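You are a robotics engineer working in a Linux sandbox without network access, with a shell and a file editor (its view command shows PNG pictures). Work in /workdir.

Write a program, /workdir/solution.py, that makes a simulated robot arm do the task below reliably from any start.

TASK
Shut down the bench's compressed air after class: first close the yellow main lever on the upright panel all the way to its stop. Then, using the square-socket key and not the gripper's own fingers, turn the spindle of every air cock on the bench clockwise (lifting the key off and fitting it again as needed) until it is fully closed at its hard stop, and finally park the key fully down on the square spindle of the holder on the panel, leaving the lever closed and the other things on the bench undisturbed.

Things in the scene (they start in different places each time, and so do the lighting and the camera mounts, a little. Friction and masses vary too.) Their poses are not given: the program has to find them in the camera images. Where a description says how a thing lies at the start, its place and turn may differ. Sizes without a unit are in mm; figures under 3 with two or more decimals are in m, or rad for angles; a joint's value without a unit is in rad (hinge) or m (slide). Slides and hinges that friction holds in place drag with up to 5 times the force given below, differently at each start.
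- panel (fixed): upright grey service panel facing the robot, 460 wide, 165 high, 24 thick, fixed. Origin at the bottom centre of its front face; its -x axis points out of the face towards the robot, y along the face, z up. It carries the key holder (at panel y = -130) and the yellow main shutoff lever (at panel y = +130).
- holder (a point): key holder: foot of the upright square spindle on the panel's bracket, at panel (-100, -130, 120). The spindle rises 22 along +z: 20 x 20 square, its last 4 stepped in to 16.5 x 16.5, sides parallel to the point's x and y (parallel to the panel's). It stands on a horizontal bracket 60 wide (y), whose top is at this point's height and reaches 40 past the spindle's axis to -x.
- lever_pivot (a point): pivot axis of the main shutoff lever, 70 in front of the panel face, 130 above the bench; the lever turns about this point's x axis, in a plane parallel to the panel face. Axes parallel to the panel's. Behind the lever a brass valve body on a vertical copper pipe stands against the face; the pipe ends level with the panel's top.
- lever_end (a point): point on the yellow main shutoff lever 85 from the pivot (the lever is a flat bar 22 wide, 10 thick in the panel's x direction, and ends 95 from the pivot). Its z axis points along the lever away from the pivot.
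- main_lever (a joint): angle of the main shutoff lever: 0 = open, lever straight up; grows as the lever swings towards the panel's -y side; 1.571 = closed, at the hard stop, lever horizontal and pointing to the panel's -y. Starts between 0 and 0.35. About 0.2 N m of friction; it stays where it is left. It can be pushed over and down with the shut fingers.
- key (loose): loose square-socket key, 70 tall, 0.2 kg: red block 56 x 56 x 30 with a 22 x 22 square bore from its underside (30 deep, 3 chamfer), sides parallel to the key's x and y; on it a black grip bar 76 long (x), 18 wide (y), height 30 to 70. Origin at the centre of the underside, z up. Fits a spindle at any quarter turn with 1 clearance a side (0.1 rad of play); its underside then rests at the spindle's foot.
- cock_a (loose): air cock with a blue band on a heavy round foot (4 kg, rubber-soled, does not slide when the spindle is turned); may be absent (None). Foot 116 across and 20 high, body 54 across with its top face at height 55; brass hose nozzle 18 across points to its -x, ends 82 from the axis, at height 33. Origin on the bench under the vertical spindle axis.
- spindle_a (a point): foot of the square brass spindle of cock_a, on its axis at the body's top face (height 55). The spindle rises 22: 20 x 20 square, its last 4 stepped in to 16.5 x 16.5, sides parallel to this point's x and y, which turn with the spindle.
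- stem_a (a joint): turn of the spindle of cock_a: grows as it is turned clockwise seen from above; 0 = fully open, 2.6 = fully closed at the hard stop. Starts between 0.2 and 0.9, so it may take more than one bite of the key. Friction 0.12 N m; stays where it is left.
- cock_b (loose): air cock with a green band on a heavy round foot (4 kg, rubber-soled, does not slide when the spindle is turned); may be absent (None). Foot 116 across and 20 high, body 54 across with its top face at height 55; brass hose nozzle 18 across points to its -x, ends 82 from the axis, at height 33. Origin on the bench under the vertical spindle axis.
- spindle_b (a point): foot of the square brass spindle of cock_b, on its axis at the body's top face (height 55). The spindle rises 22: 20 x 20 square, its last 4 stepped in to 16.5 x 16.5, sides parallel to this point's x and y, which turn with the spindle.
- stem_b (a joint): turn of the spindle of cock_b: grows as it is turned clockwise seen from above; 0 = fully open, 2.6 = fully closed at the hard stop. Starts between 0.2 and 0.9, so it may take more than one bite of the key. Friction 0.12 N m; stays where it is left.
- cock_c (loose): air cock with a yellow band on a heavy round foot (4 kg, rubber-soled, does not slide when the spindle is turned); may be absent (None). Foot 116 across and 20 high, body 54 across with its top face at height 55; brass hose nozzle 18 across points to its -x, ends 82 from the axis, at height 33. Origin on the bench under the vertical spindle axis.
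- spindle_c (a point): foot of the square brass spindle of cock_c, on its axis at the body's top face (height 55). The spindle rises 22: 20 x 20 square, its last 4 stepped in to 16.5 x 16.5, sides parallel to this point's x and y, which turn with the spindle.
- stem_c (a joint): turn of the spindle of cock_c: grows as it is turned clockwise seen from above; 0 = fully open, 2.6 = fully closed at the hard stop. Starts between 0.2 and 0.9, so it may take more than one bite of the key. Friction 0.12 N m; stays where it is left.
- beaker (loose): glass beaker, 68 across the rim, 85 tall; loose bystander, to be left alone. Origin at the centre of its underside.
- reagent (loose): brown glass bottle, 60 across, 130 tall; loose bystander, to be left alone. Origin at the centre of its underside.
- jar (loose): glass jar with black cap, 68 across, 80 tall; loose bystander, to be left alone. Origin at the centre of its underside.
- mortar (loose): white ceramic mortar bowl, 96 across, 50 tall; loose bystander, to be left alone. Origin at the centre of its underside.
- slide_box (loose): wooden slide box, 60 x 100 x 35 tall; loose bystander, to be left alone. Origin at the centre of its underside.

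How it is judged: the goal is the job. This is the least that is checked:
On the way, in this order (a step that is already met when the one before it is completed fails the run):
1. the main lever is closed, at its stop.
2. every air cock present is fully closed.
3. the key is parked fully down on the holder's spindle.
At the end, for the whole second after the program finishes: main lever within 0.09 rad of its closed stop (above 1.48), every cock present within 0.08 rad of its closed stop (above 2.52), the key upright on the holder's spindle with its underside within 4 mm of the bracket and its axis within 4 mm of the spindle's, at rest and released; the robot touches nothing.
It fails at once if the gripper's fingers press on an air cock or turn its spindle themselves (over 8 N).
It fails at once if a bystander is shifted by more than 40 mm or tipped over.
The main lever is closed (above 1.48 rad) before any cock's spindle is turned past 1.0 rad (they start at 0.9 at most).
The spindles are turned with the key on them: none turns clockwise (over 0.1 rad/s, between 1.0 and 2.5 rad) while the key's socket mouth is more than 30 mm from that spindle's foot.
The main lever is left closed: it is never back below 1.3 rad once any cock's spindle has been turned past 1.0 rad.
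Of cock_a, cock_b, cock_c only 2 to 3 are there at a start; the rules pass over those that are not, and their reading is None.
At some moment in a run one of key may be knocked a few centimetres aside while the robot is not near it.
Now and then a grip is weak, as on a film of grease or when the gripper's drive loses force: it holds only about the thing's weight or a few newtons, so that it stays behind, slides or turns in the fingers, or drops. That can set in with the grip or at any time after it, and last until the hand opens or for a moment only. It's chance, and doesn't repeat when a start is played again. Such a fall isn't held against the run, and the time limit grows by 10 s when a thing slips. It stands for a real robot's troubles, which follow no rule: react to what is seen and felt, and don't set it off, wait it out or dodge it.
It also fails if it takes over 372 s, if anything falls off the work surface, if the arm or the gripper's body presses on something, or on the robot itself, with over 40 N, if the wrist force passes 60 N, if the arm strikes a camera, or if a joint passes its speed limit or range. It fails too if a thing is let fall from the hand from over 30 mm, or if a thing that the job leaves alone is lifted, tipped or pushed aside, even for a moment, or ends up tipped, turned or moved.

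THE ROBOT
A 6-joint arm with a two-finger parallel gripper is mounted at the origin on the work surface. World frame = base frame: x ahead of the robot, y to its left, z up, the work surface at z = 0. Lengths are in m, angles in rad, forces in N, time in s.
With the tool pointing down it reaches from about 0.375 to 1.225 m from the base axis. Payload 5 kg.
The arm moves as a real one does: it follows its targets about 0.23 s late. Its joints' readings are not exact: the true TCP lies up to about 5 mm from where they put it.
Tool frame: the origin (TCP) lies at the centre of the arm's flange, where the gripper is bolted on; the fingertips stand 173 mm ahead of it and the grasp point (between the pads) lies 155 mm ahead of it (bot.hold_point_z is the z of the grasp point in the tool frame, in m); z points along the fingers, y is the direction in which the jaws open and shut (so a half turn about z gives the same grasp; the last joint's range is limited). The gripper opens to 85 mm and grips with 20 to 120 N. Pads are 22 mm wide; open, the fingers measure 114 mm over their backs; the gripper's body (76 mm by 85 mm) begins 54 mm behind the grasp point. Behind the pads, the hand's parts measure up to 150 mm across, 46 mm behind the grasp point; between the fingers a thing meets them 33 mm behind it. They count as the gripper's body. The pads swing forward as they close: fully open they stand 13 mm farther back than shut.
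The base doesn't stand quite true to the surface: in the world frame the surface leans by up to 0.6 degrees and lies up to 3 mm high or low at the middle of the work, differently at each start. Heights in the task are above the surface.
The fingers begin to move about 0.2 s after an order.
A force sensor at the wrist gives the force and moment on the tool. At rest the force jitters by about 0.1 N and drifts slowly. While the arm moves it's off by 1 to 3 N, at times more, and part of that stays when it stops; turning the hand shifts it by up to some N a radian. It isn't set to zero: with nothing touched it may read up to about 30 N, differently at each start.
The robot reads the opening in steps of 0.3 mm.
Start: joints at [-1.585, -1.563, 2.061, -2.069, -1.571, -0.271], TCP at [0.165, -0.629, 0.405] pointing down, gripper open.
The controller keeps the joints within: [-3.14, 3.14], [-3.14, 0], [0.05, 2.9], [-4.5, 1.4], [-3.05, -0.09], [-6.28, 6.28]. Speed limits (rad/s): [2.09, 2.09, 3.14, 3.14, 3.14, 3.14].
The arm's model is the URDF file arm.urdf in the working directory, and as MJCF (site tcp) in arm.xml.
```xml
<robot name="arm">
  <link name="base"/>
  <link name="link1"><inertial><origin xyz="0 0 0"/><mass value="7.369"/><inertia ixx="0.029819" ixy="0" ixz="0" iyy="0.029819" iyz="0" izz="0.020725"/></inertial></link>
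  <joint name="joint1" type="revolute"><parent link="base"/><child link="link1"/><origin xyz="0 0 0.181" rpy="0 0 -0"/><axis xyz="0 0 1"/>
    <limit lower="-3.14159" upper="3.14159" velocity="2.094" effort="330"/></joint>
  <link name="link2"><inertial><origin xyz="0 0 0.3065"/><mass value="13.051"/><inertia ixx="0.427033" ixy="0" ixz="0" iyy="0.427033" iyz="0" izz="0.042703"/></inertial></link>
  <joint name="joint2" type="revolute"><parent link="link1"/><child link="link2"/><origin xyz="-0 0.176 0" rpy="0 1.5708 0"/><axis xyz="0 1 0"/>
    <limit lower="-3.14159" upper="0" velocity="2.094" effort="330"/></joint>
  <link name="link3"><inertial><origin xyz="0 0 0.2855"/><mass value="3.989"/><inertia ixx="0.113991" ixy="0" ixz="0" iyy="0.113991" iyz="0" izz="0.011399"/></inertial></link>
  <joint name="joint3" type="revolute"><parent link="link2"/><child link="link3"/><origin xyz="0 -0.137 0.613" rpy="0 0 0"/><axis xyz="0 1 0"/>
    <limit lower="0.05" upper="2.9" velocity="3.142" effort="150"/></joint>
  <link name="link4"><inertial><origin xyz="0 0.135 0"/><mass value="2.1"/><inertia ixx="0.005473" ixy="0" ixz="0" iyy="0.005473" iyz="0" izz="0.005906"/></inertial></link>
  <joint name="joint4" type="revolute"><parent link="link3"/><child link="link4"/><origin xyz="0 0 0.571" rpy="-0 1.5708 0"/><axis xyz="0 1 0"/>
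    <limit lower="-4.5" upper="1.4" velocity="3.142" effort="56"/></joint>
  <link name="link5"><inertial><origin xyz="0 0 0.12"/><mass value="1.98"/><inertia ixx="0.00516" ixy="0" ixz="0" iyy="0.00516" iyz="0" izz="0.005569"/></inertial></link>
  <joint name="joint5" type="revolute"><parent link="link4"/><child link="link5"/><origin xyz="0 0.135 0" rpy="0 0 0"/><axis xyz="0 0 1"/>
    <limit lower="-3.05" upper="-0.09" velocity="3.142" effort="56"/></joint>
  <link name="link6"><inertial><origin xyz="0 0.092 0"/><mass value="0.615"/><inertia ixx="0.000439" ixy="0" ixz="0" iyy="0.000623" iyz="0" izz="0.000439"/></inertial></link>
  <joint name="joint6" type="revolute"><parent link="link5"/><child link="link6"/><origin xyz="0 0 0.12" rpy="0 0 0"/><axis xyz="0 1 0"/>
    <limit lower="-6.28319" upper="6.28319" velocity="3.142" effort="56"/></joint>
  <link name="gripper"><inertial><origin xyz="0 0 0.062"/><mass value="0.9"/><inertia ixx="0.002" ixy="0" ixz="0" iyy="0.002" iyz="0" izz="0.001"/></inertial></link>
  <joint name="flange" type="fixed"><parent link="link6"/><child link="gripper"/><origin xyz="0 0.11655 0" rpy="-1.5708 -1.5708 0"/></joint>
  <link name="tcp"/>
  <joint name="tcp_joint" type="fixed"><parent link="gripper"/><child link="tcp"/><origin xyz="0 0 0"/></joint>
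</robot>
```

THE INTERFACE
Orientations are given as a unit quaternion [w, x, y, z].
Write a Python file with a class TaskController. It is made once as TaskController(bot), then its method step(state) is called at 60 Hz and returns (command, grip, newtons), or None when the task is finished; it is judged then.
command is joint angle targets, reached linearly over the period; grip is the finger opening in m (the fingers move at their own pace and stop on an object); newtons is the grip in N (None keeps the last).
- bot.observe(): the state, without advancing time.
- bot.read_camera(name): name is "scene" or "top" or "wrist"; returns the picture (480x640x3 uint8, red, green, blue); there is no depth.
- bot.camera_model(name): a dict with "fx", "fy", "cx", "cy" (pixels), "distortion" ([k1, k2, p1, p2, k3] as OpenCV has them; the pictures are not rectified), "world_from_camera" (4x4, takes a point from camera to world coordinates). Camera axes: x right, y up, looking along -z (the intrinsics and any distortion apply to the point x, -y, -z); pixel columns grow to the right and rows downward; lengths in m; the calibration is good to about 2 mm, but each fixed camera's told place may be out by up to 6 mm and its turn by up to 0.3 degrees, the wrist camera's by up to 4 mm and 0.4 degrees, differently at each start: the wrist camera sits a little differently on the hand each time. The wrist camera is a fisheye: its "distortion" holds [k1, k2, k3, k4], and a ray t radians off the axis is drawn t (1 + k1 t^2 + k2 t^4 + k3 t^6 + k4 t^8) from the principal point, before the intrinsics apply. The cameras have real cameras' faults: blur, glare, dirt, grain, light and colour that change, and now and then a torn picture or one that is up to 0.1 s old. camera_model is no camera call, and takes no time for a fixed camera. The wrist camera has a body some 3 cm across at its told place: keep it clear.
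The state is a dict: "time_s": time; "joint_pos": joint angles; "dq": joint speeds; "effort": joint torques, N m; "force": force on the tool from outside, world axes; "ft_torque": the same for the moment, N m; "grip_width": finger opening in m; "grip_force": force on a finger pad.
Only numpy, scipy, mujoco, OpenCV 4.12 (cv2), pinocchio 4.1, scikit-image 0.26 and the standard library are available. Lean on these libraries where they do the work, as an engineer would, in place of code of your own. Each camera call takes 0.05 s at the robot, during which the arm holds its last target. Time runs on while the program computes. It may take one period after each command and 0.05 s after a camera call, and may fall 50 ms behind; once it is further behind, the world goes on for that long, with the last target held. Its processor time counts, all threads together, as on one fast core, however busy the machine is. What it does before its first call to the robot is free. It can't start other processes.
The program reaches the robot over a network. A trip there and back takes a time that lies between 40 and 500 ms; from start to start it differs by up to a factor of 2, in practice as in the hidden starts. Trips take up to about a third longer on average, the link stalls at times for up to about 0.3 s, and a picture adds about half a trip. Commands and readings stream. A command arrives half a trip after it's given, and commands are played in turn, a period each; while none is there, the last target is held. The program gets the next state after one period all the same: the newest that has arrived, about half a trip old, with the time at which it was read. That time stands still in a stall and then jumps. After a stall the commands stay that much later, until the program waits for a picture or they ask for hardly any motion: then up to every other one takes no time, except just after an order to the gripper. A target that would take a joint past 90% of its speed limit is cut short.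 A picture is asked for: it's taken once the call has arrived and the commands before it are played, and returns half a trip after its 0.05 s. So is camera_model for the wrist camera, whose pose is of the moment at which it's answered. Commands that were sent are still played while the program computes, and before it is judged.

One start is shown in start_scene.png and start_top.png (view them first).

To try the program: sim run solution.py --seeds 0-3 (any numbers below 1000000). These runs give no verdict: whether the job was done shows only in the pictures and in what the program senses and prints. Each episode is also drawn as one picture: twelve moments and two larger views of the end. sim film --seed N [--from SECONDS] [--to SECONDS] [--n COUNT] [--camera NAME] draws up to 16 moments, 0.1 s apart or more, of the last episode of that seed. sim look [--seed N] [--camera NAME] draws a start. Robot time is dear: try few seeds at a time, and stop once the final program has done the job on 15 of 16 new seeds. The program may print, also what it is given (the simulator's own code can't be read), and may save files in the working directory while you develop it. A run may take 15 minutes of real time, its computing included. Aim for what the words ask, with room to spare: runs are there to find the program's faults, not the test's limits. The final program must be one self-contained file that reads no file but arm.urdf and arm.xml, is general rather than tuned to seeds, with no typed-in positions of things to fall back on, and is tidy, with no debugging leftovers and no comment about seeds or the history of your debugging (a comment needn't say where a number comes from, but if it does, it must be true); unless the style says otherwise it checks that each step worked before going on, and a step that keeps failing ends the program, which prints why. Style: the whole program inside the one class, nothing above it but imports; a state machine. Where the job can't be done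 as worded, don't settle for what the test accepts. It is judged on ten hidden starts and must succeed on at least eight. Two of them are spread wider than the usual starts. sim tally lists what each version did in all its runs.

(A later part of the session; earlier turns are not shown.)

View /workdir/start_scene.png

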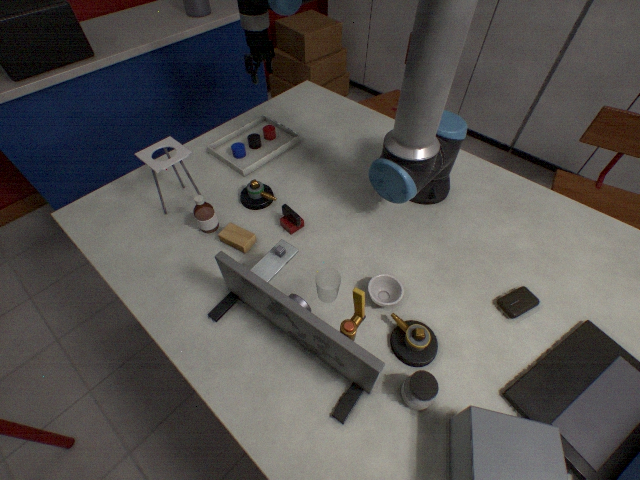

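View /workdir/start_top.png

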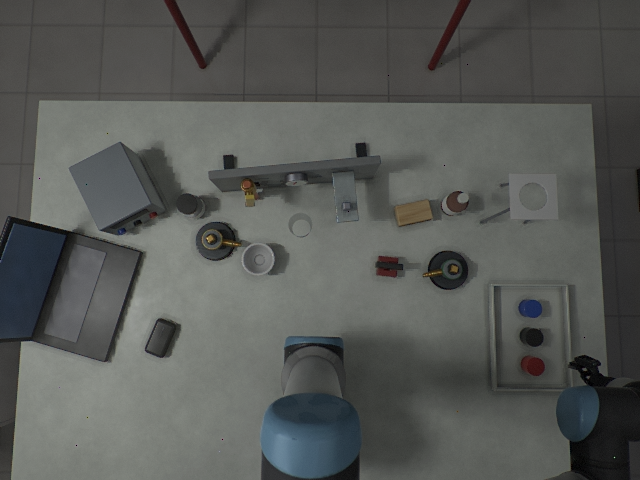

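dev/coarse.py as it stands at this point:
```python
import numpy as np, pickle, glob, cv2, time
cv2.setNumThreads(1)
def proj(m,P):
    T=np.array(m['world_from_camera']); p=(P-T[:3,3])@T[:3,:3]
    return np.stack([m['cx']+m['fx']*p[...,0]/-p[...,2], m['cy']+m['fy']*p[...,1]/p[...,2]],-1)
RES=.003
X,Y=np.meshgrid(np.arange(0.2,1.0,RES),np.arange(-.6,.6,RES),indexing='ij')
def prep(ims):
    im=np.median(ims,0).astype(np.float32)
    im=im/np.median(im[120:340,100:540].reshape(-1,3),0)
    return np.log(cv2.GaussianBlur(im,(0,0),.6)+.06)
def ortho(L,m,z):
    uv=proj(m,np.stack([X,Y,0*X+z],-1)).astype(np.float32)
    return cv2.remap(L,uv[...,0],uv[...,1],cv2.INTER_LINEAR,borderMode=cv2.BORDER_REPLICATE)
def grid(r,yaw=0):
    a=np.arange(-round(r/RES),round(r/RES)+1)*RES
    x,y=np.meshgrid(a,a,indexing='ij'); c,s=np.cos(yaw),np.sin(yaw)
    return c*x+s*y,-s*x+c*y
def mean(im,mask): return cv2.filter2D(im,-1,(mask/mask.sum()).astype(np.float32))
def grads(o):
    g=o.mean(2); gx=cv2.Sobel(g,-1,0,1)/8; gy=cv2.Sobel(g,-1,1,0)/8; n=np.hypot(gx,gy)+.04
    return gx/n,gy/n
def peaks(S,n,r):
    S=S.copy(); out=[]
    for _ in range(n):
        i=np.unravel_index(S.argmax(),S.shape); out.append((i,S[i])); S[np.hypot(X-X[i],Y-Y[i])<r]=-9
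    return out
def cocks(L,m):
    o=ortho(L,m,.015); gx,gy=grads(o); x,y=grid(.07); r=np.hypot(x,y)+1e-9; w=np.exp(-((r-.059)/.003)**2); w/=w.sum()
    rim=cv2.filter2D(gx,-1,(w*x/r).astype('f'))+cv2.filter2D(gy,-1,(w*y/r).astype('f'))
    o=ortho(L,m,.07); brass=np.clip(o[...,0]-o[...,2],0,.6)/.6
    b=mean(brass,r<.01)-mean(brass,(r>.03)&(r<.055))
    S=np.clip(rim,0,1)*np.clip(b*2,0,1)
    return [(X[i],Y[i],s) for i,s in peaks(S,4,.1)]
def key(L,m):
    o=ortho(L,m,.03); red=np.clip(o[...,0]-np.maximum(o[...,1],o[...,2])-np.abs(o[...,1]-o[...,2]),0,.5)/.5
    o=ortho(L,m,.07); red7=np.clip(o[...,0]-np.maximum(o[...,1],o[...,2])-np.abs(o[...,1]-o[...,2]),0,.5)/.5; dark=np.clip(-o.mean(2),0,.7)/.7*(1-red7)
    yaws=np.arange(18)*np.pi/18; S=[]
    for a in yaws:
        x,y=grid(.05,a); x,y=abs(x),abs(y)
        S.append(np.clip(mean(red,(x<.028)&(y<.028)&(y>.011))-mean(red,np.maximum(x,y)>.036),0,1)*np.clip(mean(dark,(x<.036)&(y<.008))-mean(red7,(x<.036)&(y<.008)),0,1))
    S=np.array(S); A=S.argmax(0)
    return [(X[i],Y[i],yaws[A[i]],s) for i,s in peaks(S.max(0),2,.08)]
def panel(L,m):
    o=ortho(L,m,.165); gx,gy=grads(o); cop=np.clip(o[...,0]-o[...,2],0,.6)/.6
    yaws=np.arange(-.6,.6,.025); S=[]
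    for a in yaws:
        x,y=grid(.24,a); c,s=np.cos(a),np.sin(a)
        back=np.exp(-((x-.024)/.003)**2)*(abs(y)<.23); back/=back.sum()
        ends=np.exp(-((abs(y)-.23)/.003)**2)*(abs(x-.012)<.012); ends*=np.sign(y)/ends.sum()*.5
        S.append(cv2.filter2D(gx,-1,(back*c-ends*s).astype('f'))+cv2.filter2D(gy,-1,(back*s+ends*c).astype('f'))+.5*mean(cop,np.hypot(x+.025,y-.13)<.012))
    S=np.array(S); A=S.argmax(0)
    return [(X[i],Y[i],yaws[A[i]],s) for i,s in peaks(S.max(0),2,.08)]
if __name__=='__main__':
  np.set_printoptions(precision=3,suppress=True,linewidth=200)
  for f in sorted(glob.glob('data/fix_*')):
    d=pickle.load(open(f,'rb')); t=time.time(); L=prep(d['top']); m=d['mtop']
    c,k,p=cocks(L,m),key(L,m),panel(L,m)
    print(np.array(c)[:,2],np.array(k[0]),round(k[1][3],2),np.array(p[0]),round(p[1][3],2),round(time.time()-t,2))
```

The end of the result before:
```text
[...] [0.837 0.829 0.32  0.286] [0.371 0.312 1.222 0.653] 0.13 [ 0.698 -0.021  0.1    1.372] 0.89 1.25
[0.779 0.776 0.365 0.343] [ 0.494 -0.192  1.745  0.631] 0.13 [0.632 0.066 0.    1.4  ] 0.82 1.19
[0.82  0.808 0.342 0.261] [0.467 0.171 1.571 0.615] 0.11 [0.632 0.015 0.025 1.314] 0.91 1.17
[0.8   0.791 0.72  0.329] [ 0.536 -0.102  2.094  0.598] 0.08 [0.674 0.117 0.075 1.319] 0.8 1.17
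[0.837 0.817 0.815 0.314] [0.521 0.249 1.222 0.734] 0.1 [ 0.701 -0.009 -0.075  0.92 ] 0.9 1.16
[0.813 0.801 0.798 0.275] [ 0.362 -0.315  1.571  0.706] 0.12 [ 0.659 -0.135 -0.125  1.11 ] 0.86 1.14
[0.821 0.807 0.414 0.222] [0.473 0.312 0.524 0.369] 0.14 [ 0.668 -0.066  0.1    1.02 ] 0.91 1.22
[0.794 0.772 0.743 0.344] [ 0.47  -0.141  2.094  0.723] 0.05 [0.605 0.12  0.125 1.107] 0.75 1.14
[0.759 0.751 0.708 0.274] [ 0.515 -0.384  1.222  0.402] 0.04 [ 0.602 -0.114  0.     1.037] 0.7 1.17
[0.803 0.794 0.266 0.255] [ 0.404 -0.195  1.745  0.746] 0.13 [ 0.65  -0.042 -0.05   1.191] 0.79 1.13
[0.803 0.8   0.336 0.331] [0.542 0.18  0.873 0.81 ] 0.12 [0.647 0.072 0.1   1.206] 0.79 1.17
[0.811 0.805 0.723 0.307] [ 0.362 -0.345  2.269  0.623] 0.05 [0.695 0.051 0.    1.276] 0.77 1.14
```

```bash
cd /workdir; cat > dev/p2.py <<'E'
import numpy as np, pickle, mujoco, time, sys
from scipy.spatial.transform import Rotation as Rot
exec(open('dev/coarse.py').read().split("if __name__")[0])
class TaskController:
    def __init__(s,bot):
        s.bot=bot; s.m=mujoco.MjModel.from_xml_path('arm.xml'); s.d=mujoco.MjData(s.m)
        s.st=bot.observe(); s.q=np.array(s.st['joint_pos']); T=s.fk(s.q); s.p=np.r_[T[:3,3],s.q[0]-s.q[5]]; s.grip=.085
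        s.g=s.run(); s.log=[]; s.views=[]
    def fk(s,q):
        s.d.qpos[:]=q; mujoco.mj_kinematics(s.m,s.d); T=np.eye(4); T[:3,:3]=s.d.site_xmat[0].reshape(3,3); T[:3,3]=s.d.site_xpos[0]; return T
    def set(s,p):
        s.p=p.copy(); c,n=np.cos(p[3]),np.sin(p[3]); R=np.array([[c,n,0],[n,-c,0],[0,0,-1]]); J=np.zeros((6,6))
        for _ in range(2):
            T=s.fk(s.q); mujoco.mj_comPos(s.m,s.d); mujoco.mj_jacSite(s.m,s.d,J[:3],J[3:],0)
            s.q=s.q+np.linalg.solve(J,np.r_[p[:3]-T[:3,3],Rot.from_matrix(R@T[:3,:3].T).as_rotvec()])
    def move(s,p,v=.25,w=1.3):
        a=s.p.copy(); p=np.array(p,float); n=int(60*max(.4,1.5*np.linalg.norm(p[:3]-a[:3])/v,1.5*abs(p[3]-a[3])/w))
        for i in range(1,n+1):
            u=i/n; s.set(a+(p-a)*u*u*(3-2*u)); yield
    def wait(s,t):
        for _ in range(int(t*60)): yield
    def look(s,tag,p):
        yield from s.move(p); yield from s.wait(.8)
        im=s.bot.read_camera('wrist'); m=s.bot.camera_model('wrist'); yield
        T=s.fk(s.st['joint_pos']); s.views.append((tag,im,m,T))
        print(tag,(np.linalg.inv(T)@m['world_from_camera'])[:3,3].round(5),s.st['force'].round(1),s.st['ft_torque'].round(2),(T[:3,3]-s.p[:3]).round(5))
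    def run(s):
        ims=[s.bot.read_camera('top') for _ in range(3)]; m=s.bot.camera_model('top'); L=prep(ims)
        C=[c for c in cocks(L,m) if c[2]>.55]; K=key(L,m)[0]; P=panel(L,m)[0]
        c,n=np.cos(P[2]),np.sin(P[2]); R=np.array([[c,-n],[n,c]])
        yield from s.move([.45,-.3,.43,0])
        h=P[:2]+R@[-.1,-.13]
        for a in (1.57,3.14,4.71): yield from s.look('holder',[*h,.37,P[2]+a])
        yield from s.move(np.r_[s.p[:2],.43,s.p[3]])
        h=P[:2]+R@[-.12,.13]
        for a in (3.9,2.4): yield from s.look('lever',[*h,.43,P[2]+a])
        for i,c in enumerate(C[:2]):
            yield from s.move(np.r_[c[:2],.43,s.p[3]]); a0=s.p[3]; sg=-np.sign(a0)
            for a in (0,2.1,4.2)[:3-i]: yield from s.look(f'cock{i}',[*c[:2],.35,a0+a*sg])
            yield from s.move(np.r_[s.p[:2],.43,s.p[3]])
        yield from s.move(np.r_[K[:2],.43,s.p[3]])
        for a in (0,2.5): yield from s.look('key',[*K[:2],.35,K[2]+a])
        pickle.dump(dict(C=C,K=K,P=P,views=s.views),open(f'data/sv_{time.time_ns()}.pkl','wb'))
    def step(s,st):
        s.st=st
        try: next(s.g)
        except StopIteration: return None
        return s.q,s.grip,40
E
sim run dev/p2.py --seeds 2,3 ; cat > dev/sh.py <<'E'
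import pickle,sys,glob,cv2,numpy as np
for k,f in enumerate(sorted(glob.glob('data/sv_*'))):
    d=pickle.load(open(f,'rb')); ims=[(v[1]/np.median(v[1][60:280,150:500])*140).clip(0,255).astype('uint8')[...,::-1] for v in d['views']]
    cv2.imwrite(f'm{k+1}.png',np.vstack([np.hstack(ims[i:i+3]) for i in (0,3,6,9)]))
E
python dev/sh.py
```

```text
seed 2: ran (51.79 s, 1.23 s of it while the program computed)
  peaks (forces smoothed over 0.04 s; joint_speed as a share of its limit): {'wrist_N': 1.31, 'joint_speed': 0.41}
  printed:
    holder [ 0.08274 -0.01459  0.03064] [ -2.1  -3.5 -16.9] [ 0.05  0.24 -0.05] [-0.e+00 -1.e-05 -2.e-05]
    holder [ 0.08274 -0.0146   0.03068] [ -1.6  -5.  -17.1] [-0.2  -0.01  0.03] [1.e-05 1.e-05 3.e-05]
    holder [ 0.08274 -0.0146   0.03066] [ -0.4  -4.6 -16.9] [ 0.06 -0.26  0.07] [-1.e-05  1.e-05  0.e+00]
    lever [ 0.08273 -0.0146   0.03063] [ -1.3  -5.  -17.1] [-0.12 -0.18  0.06] [-0.e+00  0.e+00 -3.e-05]
    lever [ 0.08273 -0.01459  0.03065] [ -2.1  -4.3 -17.2] [-0.13  0.16 -0.02] [-1.e-05 -0.e+00 -0.e+00]
    cock0 [ 0.08273 -0.01459  0.03063] [ -1.9  -4.3 -16.5] [-0.15  0.15 -0.02] [-0.e+00 -1.e-05 -3.e-05]
    cock0 [ 0.08272 -0.01458  0.03067] [ -0.9  -3.2 -16.8] [ 0.28  0.07 -0.03] [0.e+00 2.e-05 1.e-05]
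    cock0 [ 0.08274 -0.0146   0.03067] [ -0.9  -4.6 -17. ] [-0.   -0.26  0.07] [-0.e+00  1.e-05  1.e-05]
    cock1 [ 0.08274 -0.01457  0.03067] [ -0.8  -4.8 -16.7] [ 0.01 -0.25  0.08] [3.e-05 1.e-05 3.e-05]
    cock1 [ 0.08274 -0.01461  0.03065] [ -0.7  -3.3 -16.8] [ 0.3   0.08 -0.03] [ 0.e+00 -2.e-05 -1.e-05]
    key [ 0.08273 -0.0146   0.03065] [ -1.5  -3.3 -17. ] [ 0.17  0.23 -0.06] [ 1.e-05  0.e+00 -0.e+00]
    key [ 0.08272 -0.0146   0.03066] [ -1.3  -4.7 -17.1] [-0.15 -0.12  0.05] [-1.e-05 -0.e+00  0.e+00]
seed 3: ran (49.18 s, 1.07 s of it while the program computed)
  peaks (forces smoothed over 0.04 s; joint_speed as a share of its limit): {'wrist_N': 1.34, 'joint_speed': 0.41}
  printed:
    holder [ 0.08276 -0.0146   0.03066] [ 4.2 -1.2  0.2] [ 0.02 -0.05 -0.03] [-0.e+00 -3.e-05  0.e+00]
    holder [ 0.08274 -0.0146   0.03067] [ 5.3 -1.5  0.3] [ 0.01 -0.06 -0.  ] [1.e-05 1.e-05 2.e-05]
    holder [ 0.08272 -0.01459  0.03067] [ 5.5 -0.3  0.1] [ 0.02 -0.07  0.05] [ 1.e-05 -1.e-05  1.e-05]
    lever [ 0.08273 -0.01462  0.03066] [ 5.6 -1.   0.5] [ 0.02 -0.06  0.04] [-2.e-05  1.e-05  1.e-05]
    lever [ 0.08273 -0.01461  0.03063] [ 4.8 -1.3  0.1] [ 0.02 -0.05 -0.03] [ 1.e-05  1.e-05 -3.e-05]
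    cock0 [ 0.08272 -0.01462  0.03064] [ 4.8 -1.2  0.3] [ 0.01 -0.06 -0.03] [ 1.e-05  2.e-05 -1.e-05]
    cock0 [ 0.08273 -0.0146   0.03065] [ 4.7 -0.5  0.2] [ 0.02 -0.06 -0.  ] [ 0.e+00 -0.e+00 -1.e-05]
    cock0 [ 0.08272 -0.01459  0.03068] [ 5.5 -0.4  0.2] [ 0.02 -0.07  0.04] [ 0.e+00 -1.e-05  2.e-05]
    cock1 [ 0.08273 -0.0146   0.03063] [ 5.9 -0.3  0.2] [ 0.01 -0.08  0.04] [-0.e+00 -0.e+00 -2.e-05]
    cock1 [ 0.08274 -0.01464  0.03068] [ 4.7 -0.2  0.3] [ 0.02 -0.07 -0.  ] [ 0.e+00 -3.e-05  2.e-05]
    key [ 0.08274 -0.0146   0.03064] [4.6 0.1 0.4] [ 0.04 -0.05  0.01] [-0.e+00 -0.e+00 -1.e-05]
    key [ 0.08273 -0.0146   0.03065] [ 5.1 -1.4  0.4] [ 0.02 -0.05 -0.01] [-0.e+00  0.e+00 -1.e-05]
seed 2 drawn, picture: /workdir/pics/film_17_2.png
seed 3 drawn, picture: /workdir/pics/film_17_3.png
2 run
```

View /workdir/m1.png

View /workdir/m2.png

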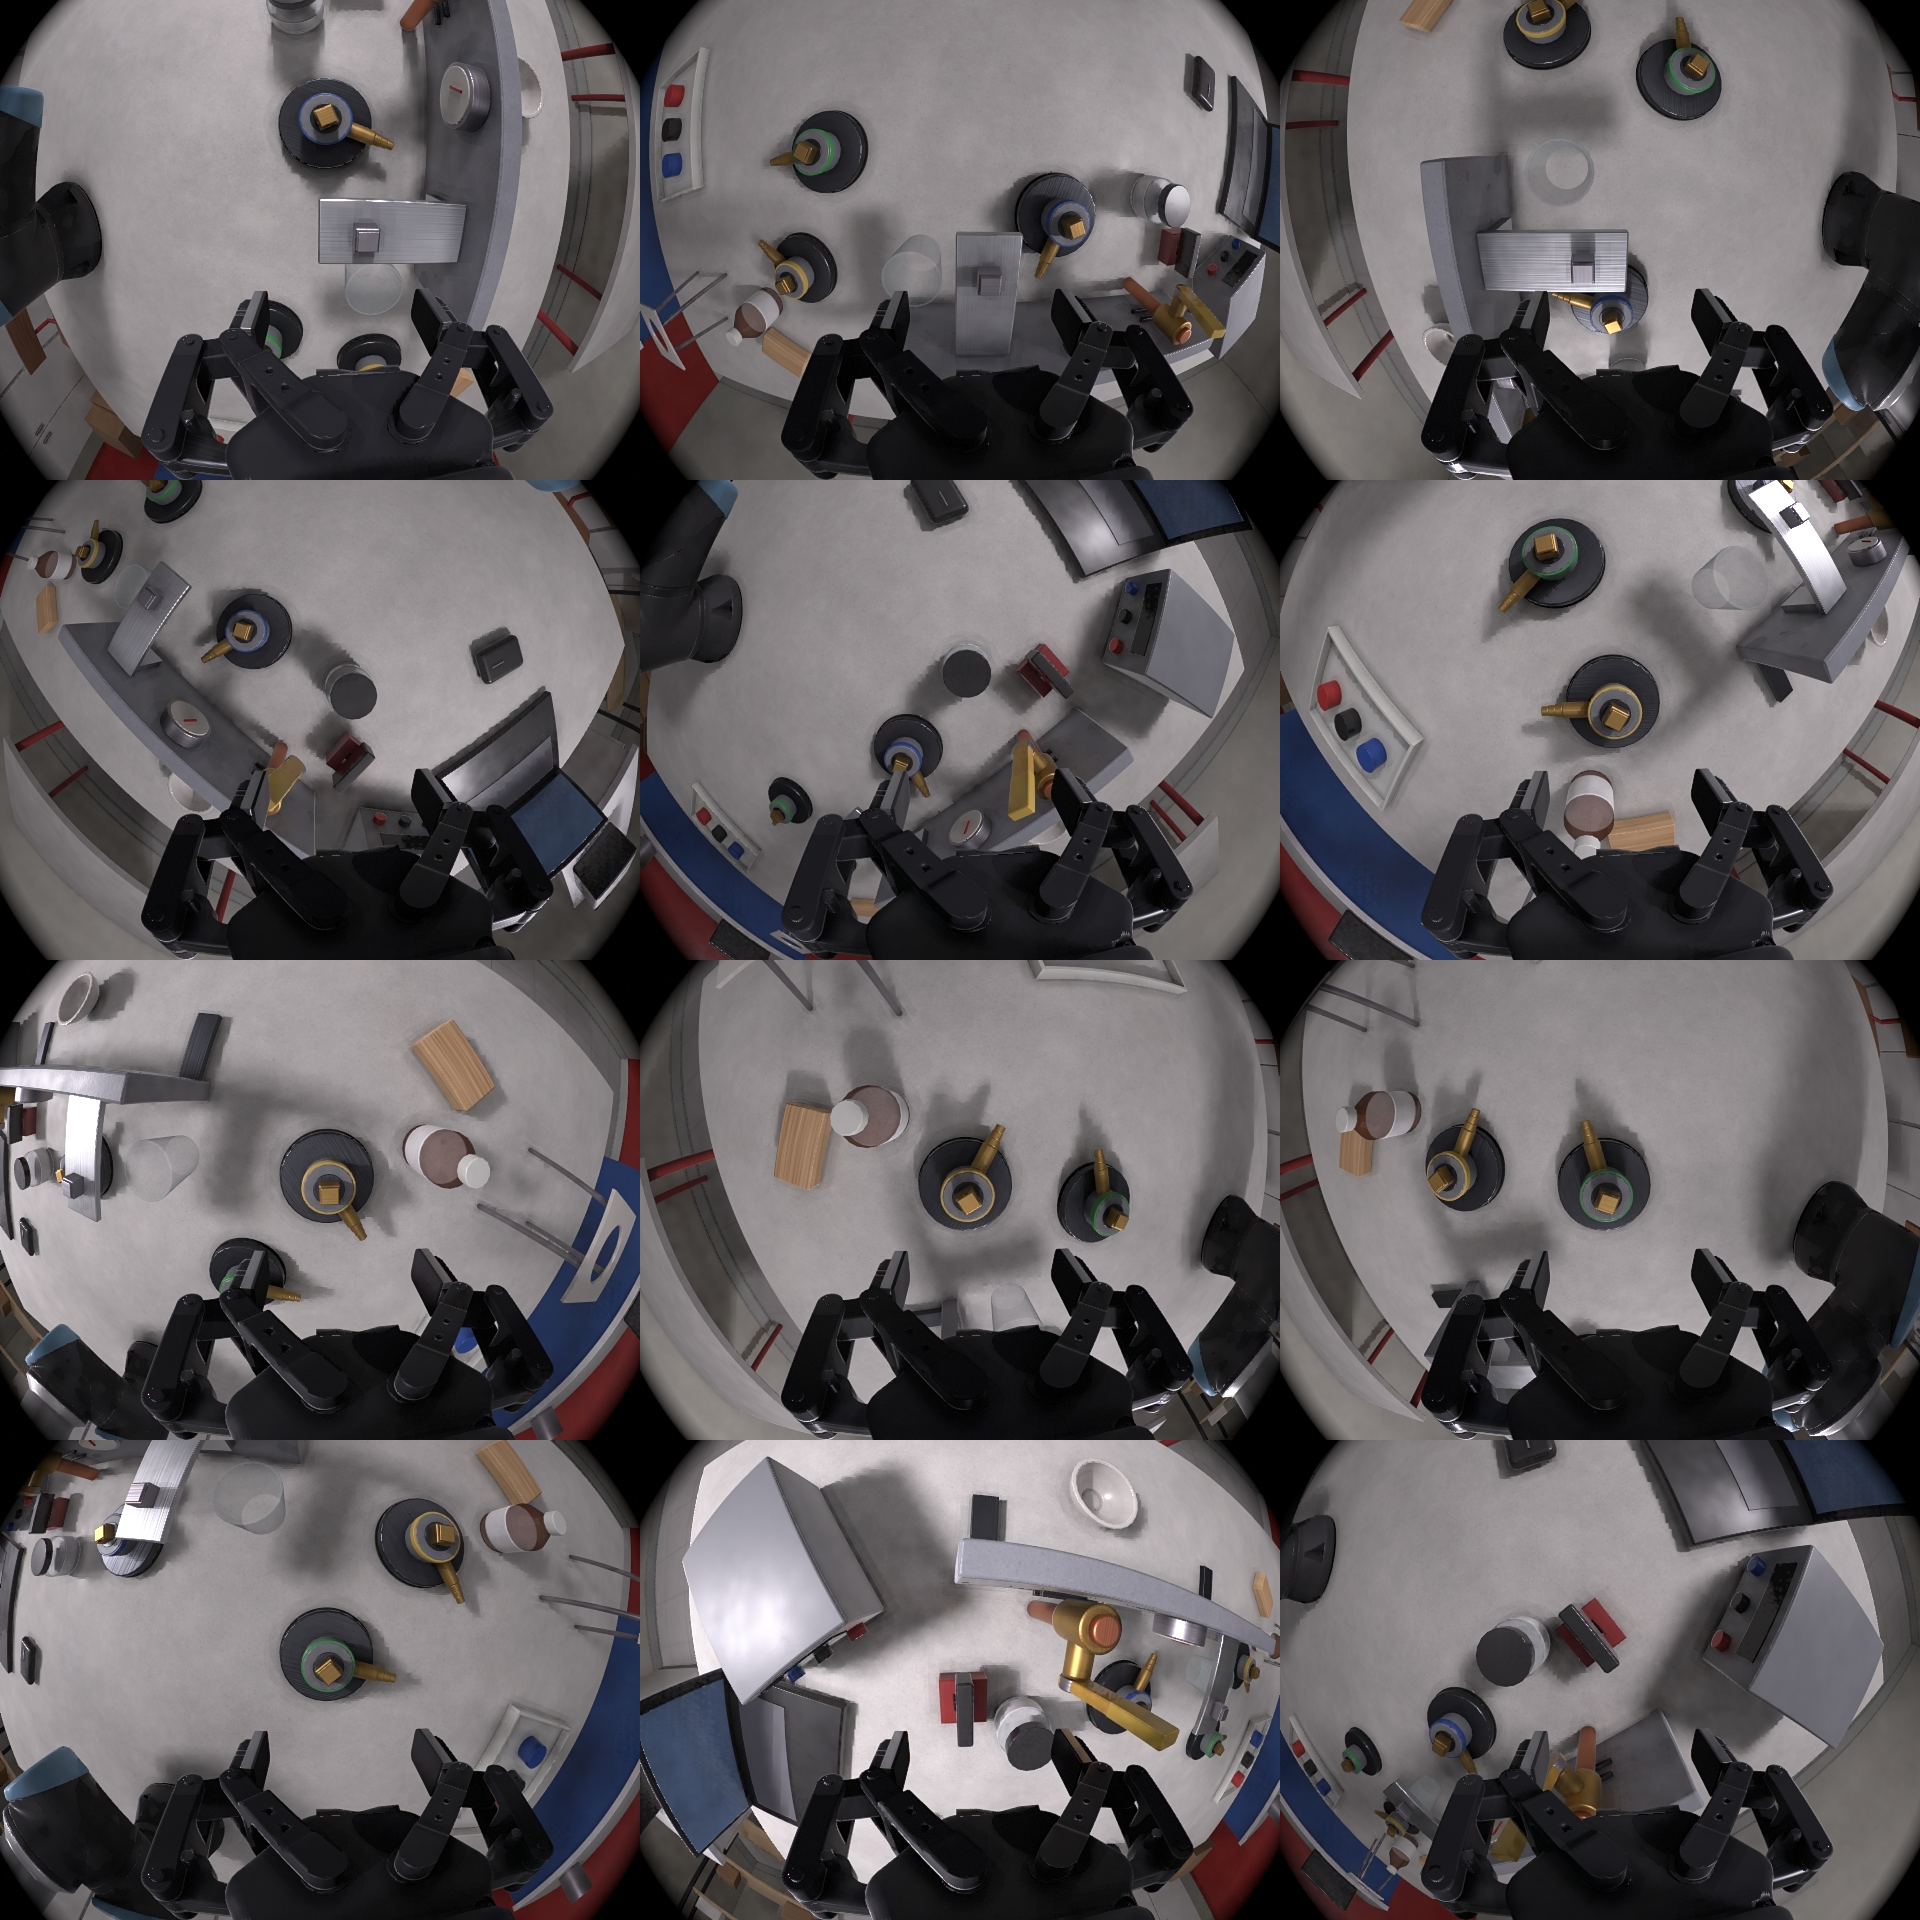

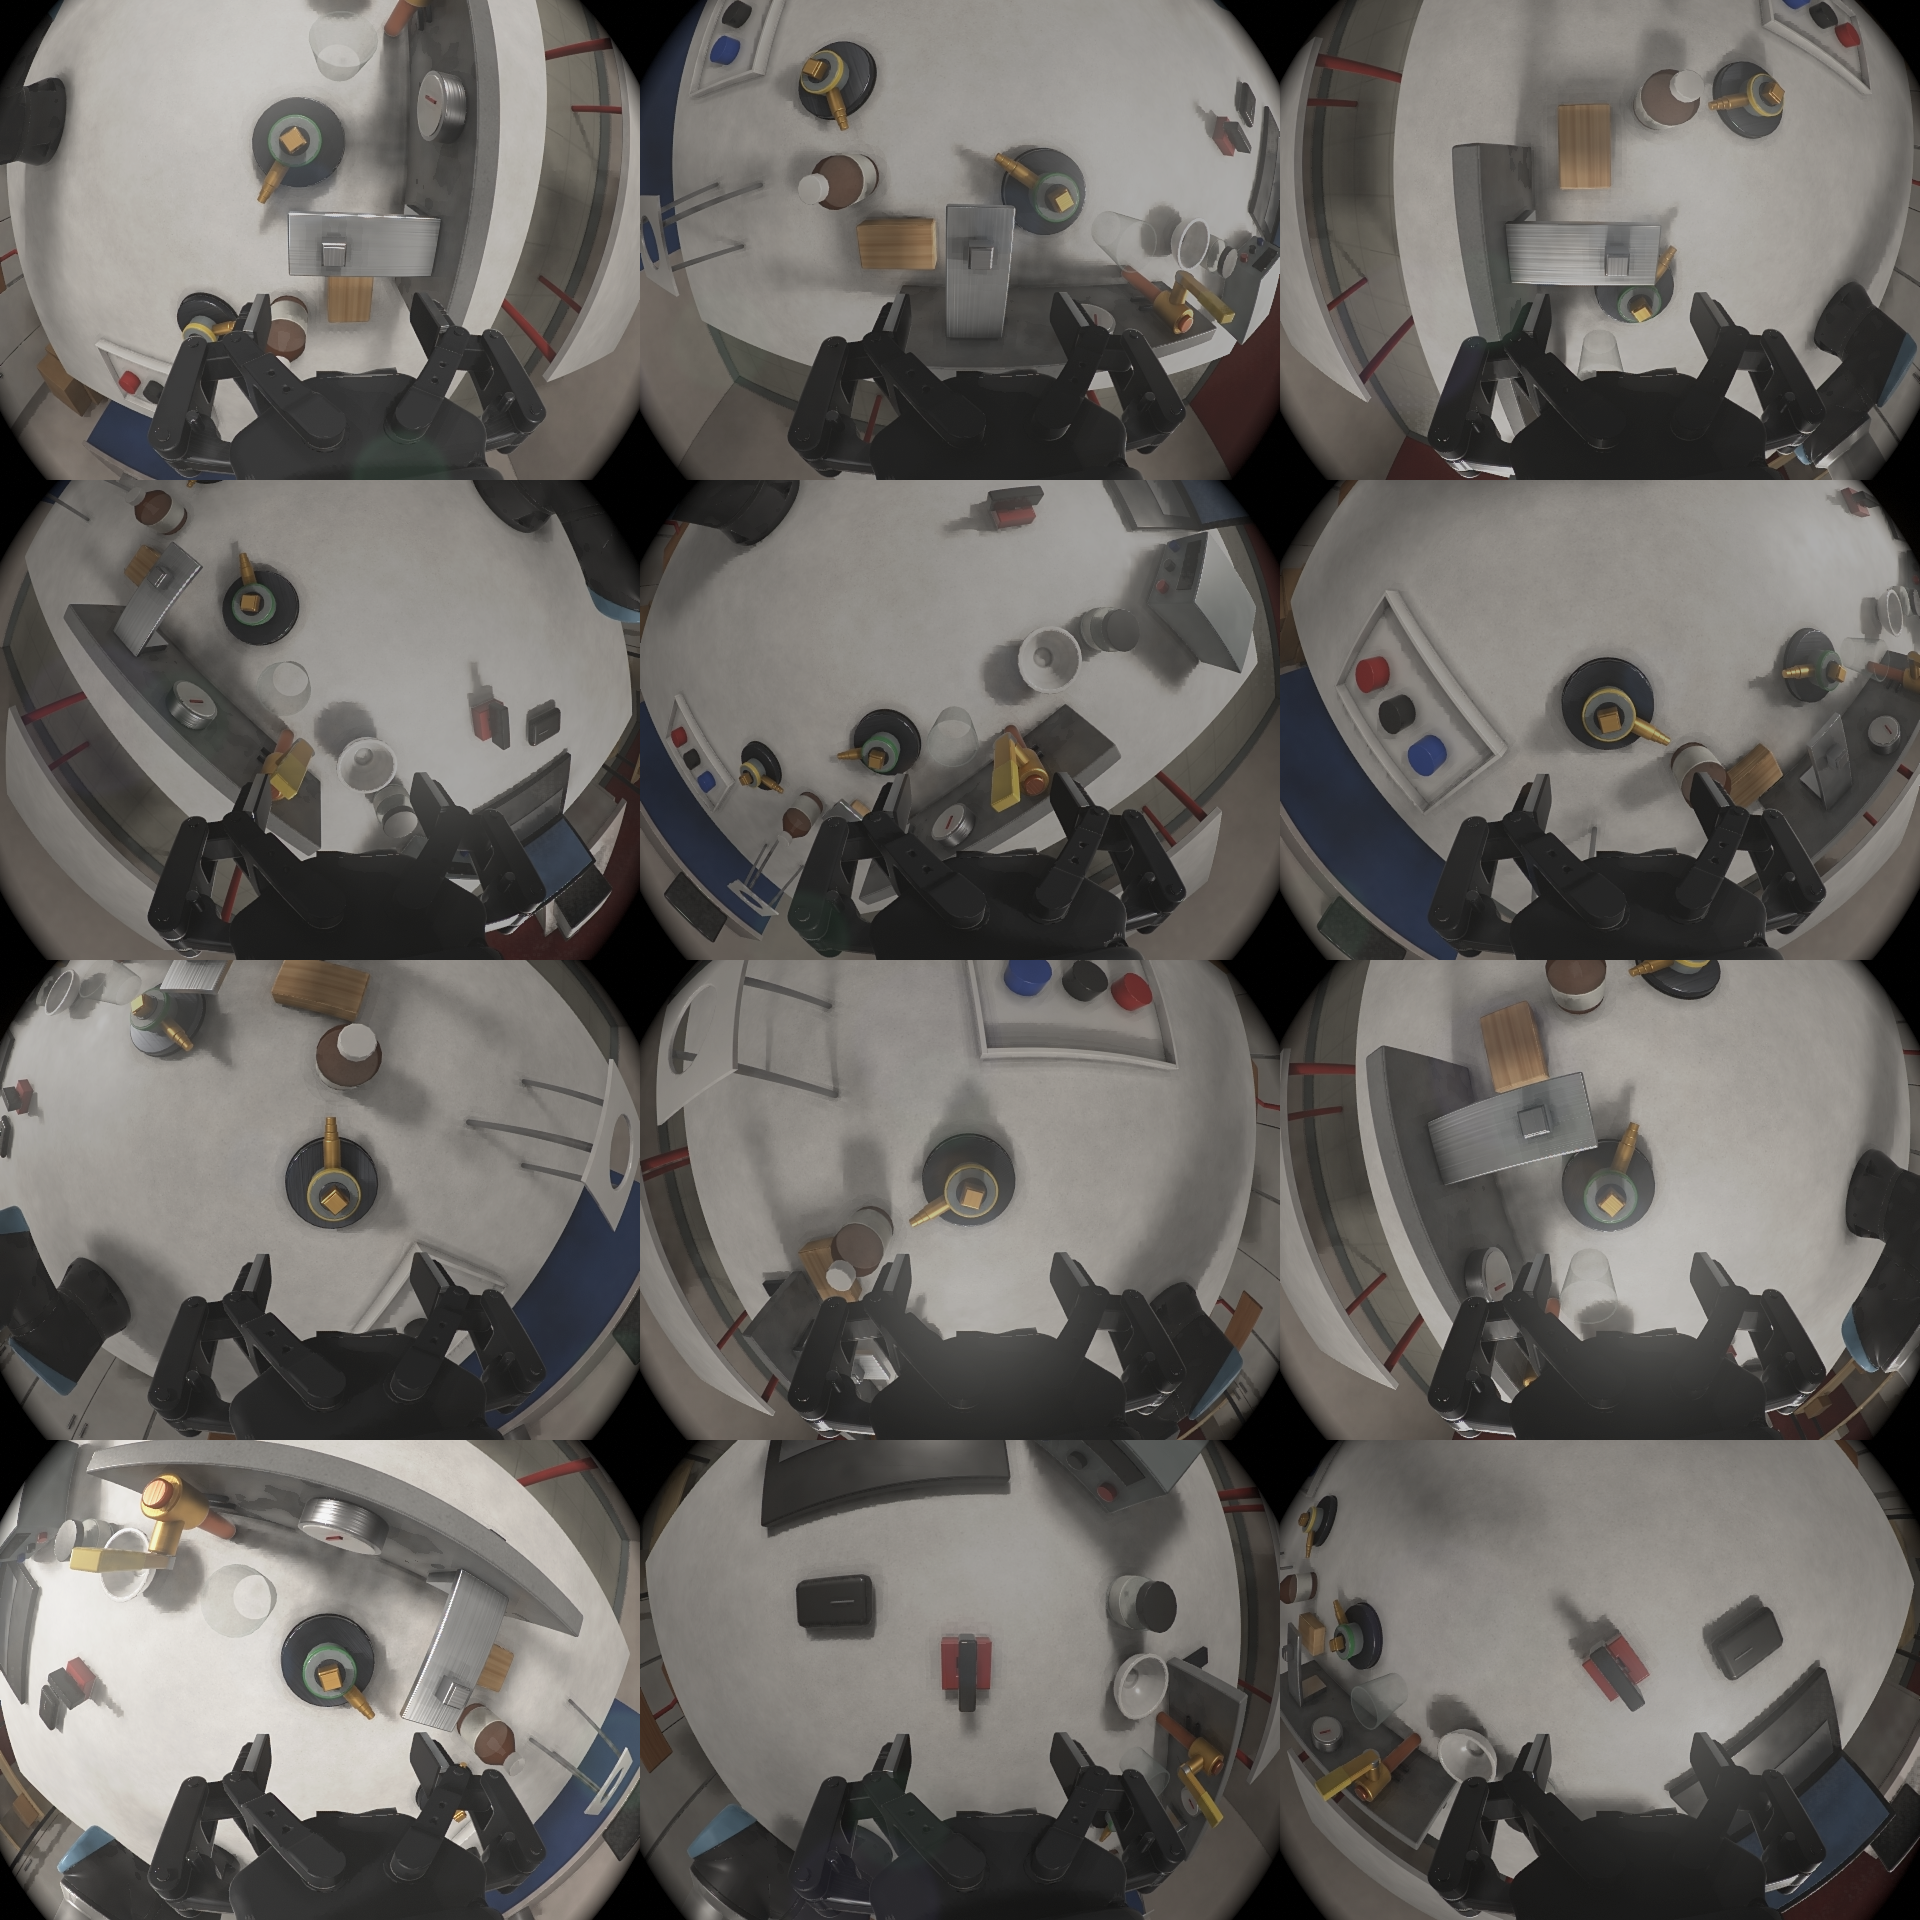

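```bash
cd /workdir; python -c "
import cv2,numpy as np
a=cv2.imread('m1.png');b=cv2.imread('m2.png')
def c(i,x,y,r=65): return cv2.resize(i[y-r:y+r,x-r:x+r],(480,480),interpolation=cv2.INTER_CUBIC)
cv2.imwrite('m3.png',np.vstack([np.hstack([c(a,330,1185),c(a,965,1180),c(a,335,1660),c(a,1070,225)]),np.hstack([c(a,370,235),c(a,990,270),c(b,1615,255),c(b,980,250)]),np.hstack([c(a,962,1705),c(a,1590,1635),c(b,965,1670),c(a,1115,1680,85)])]))"
```

View /workdir/m3.png

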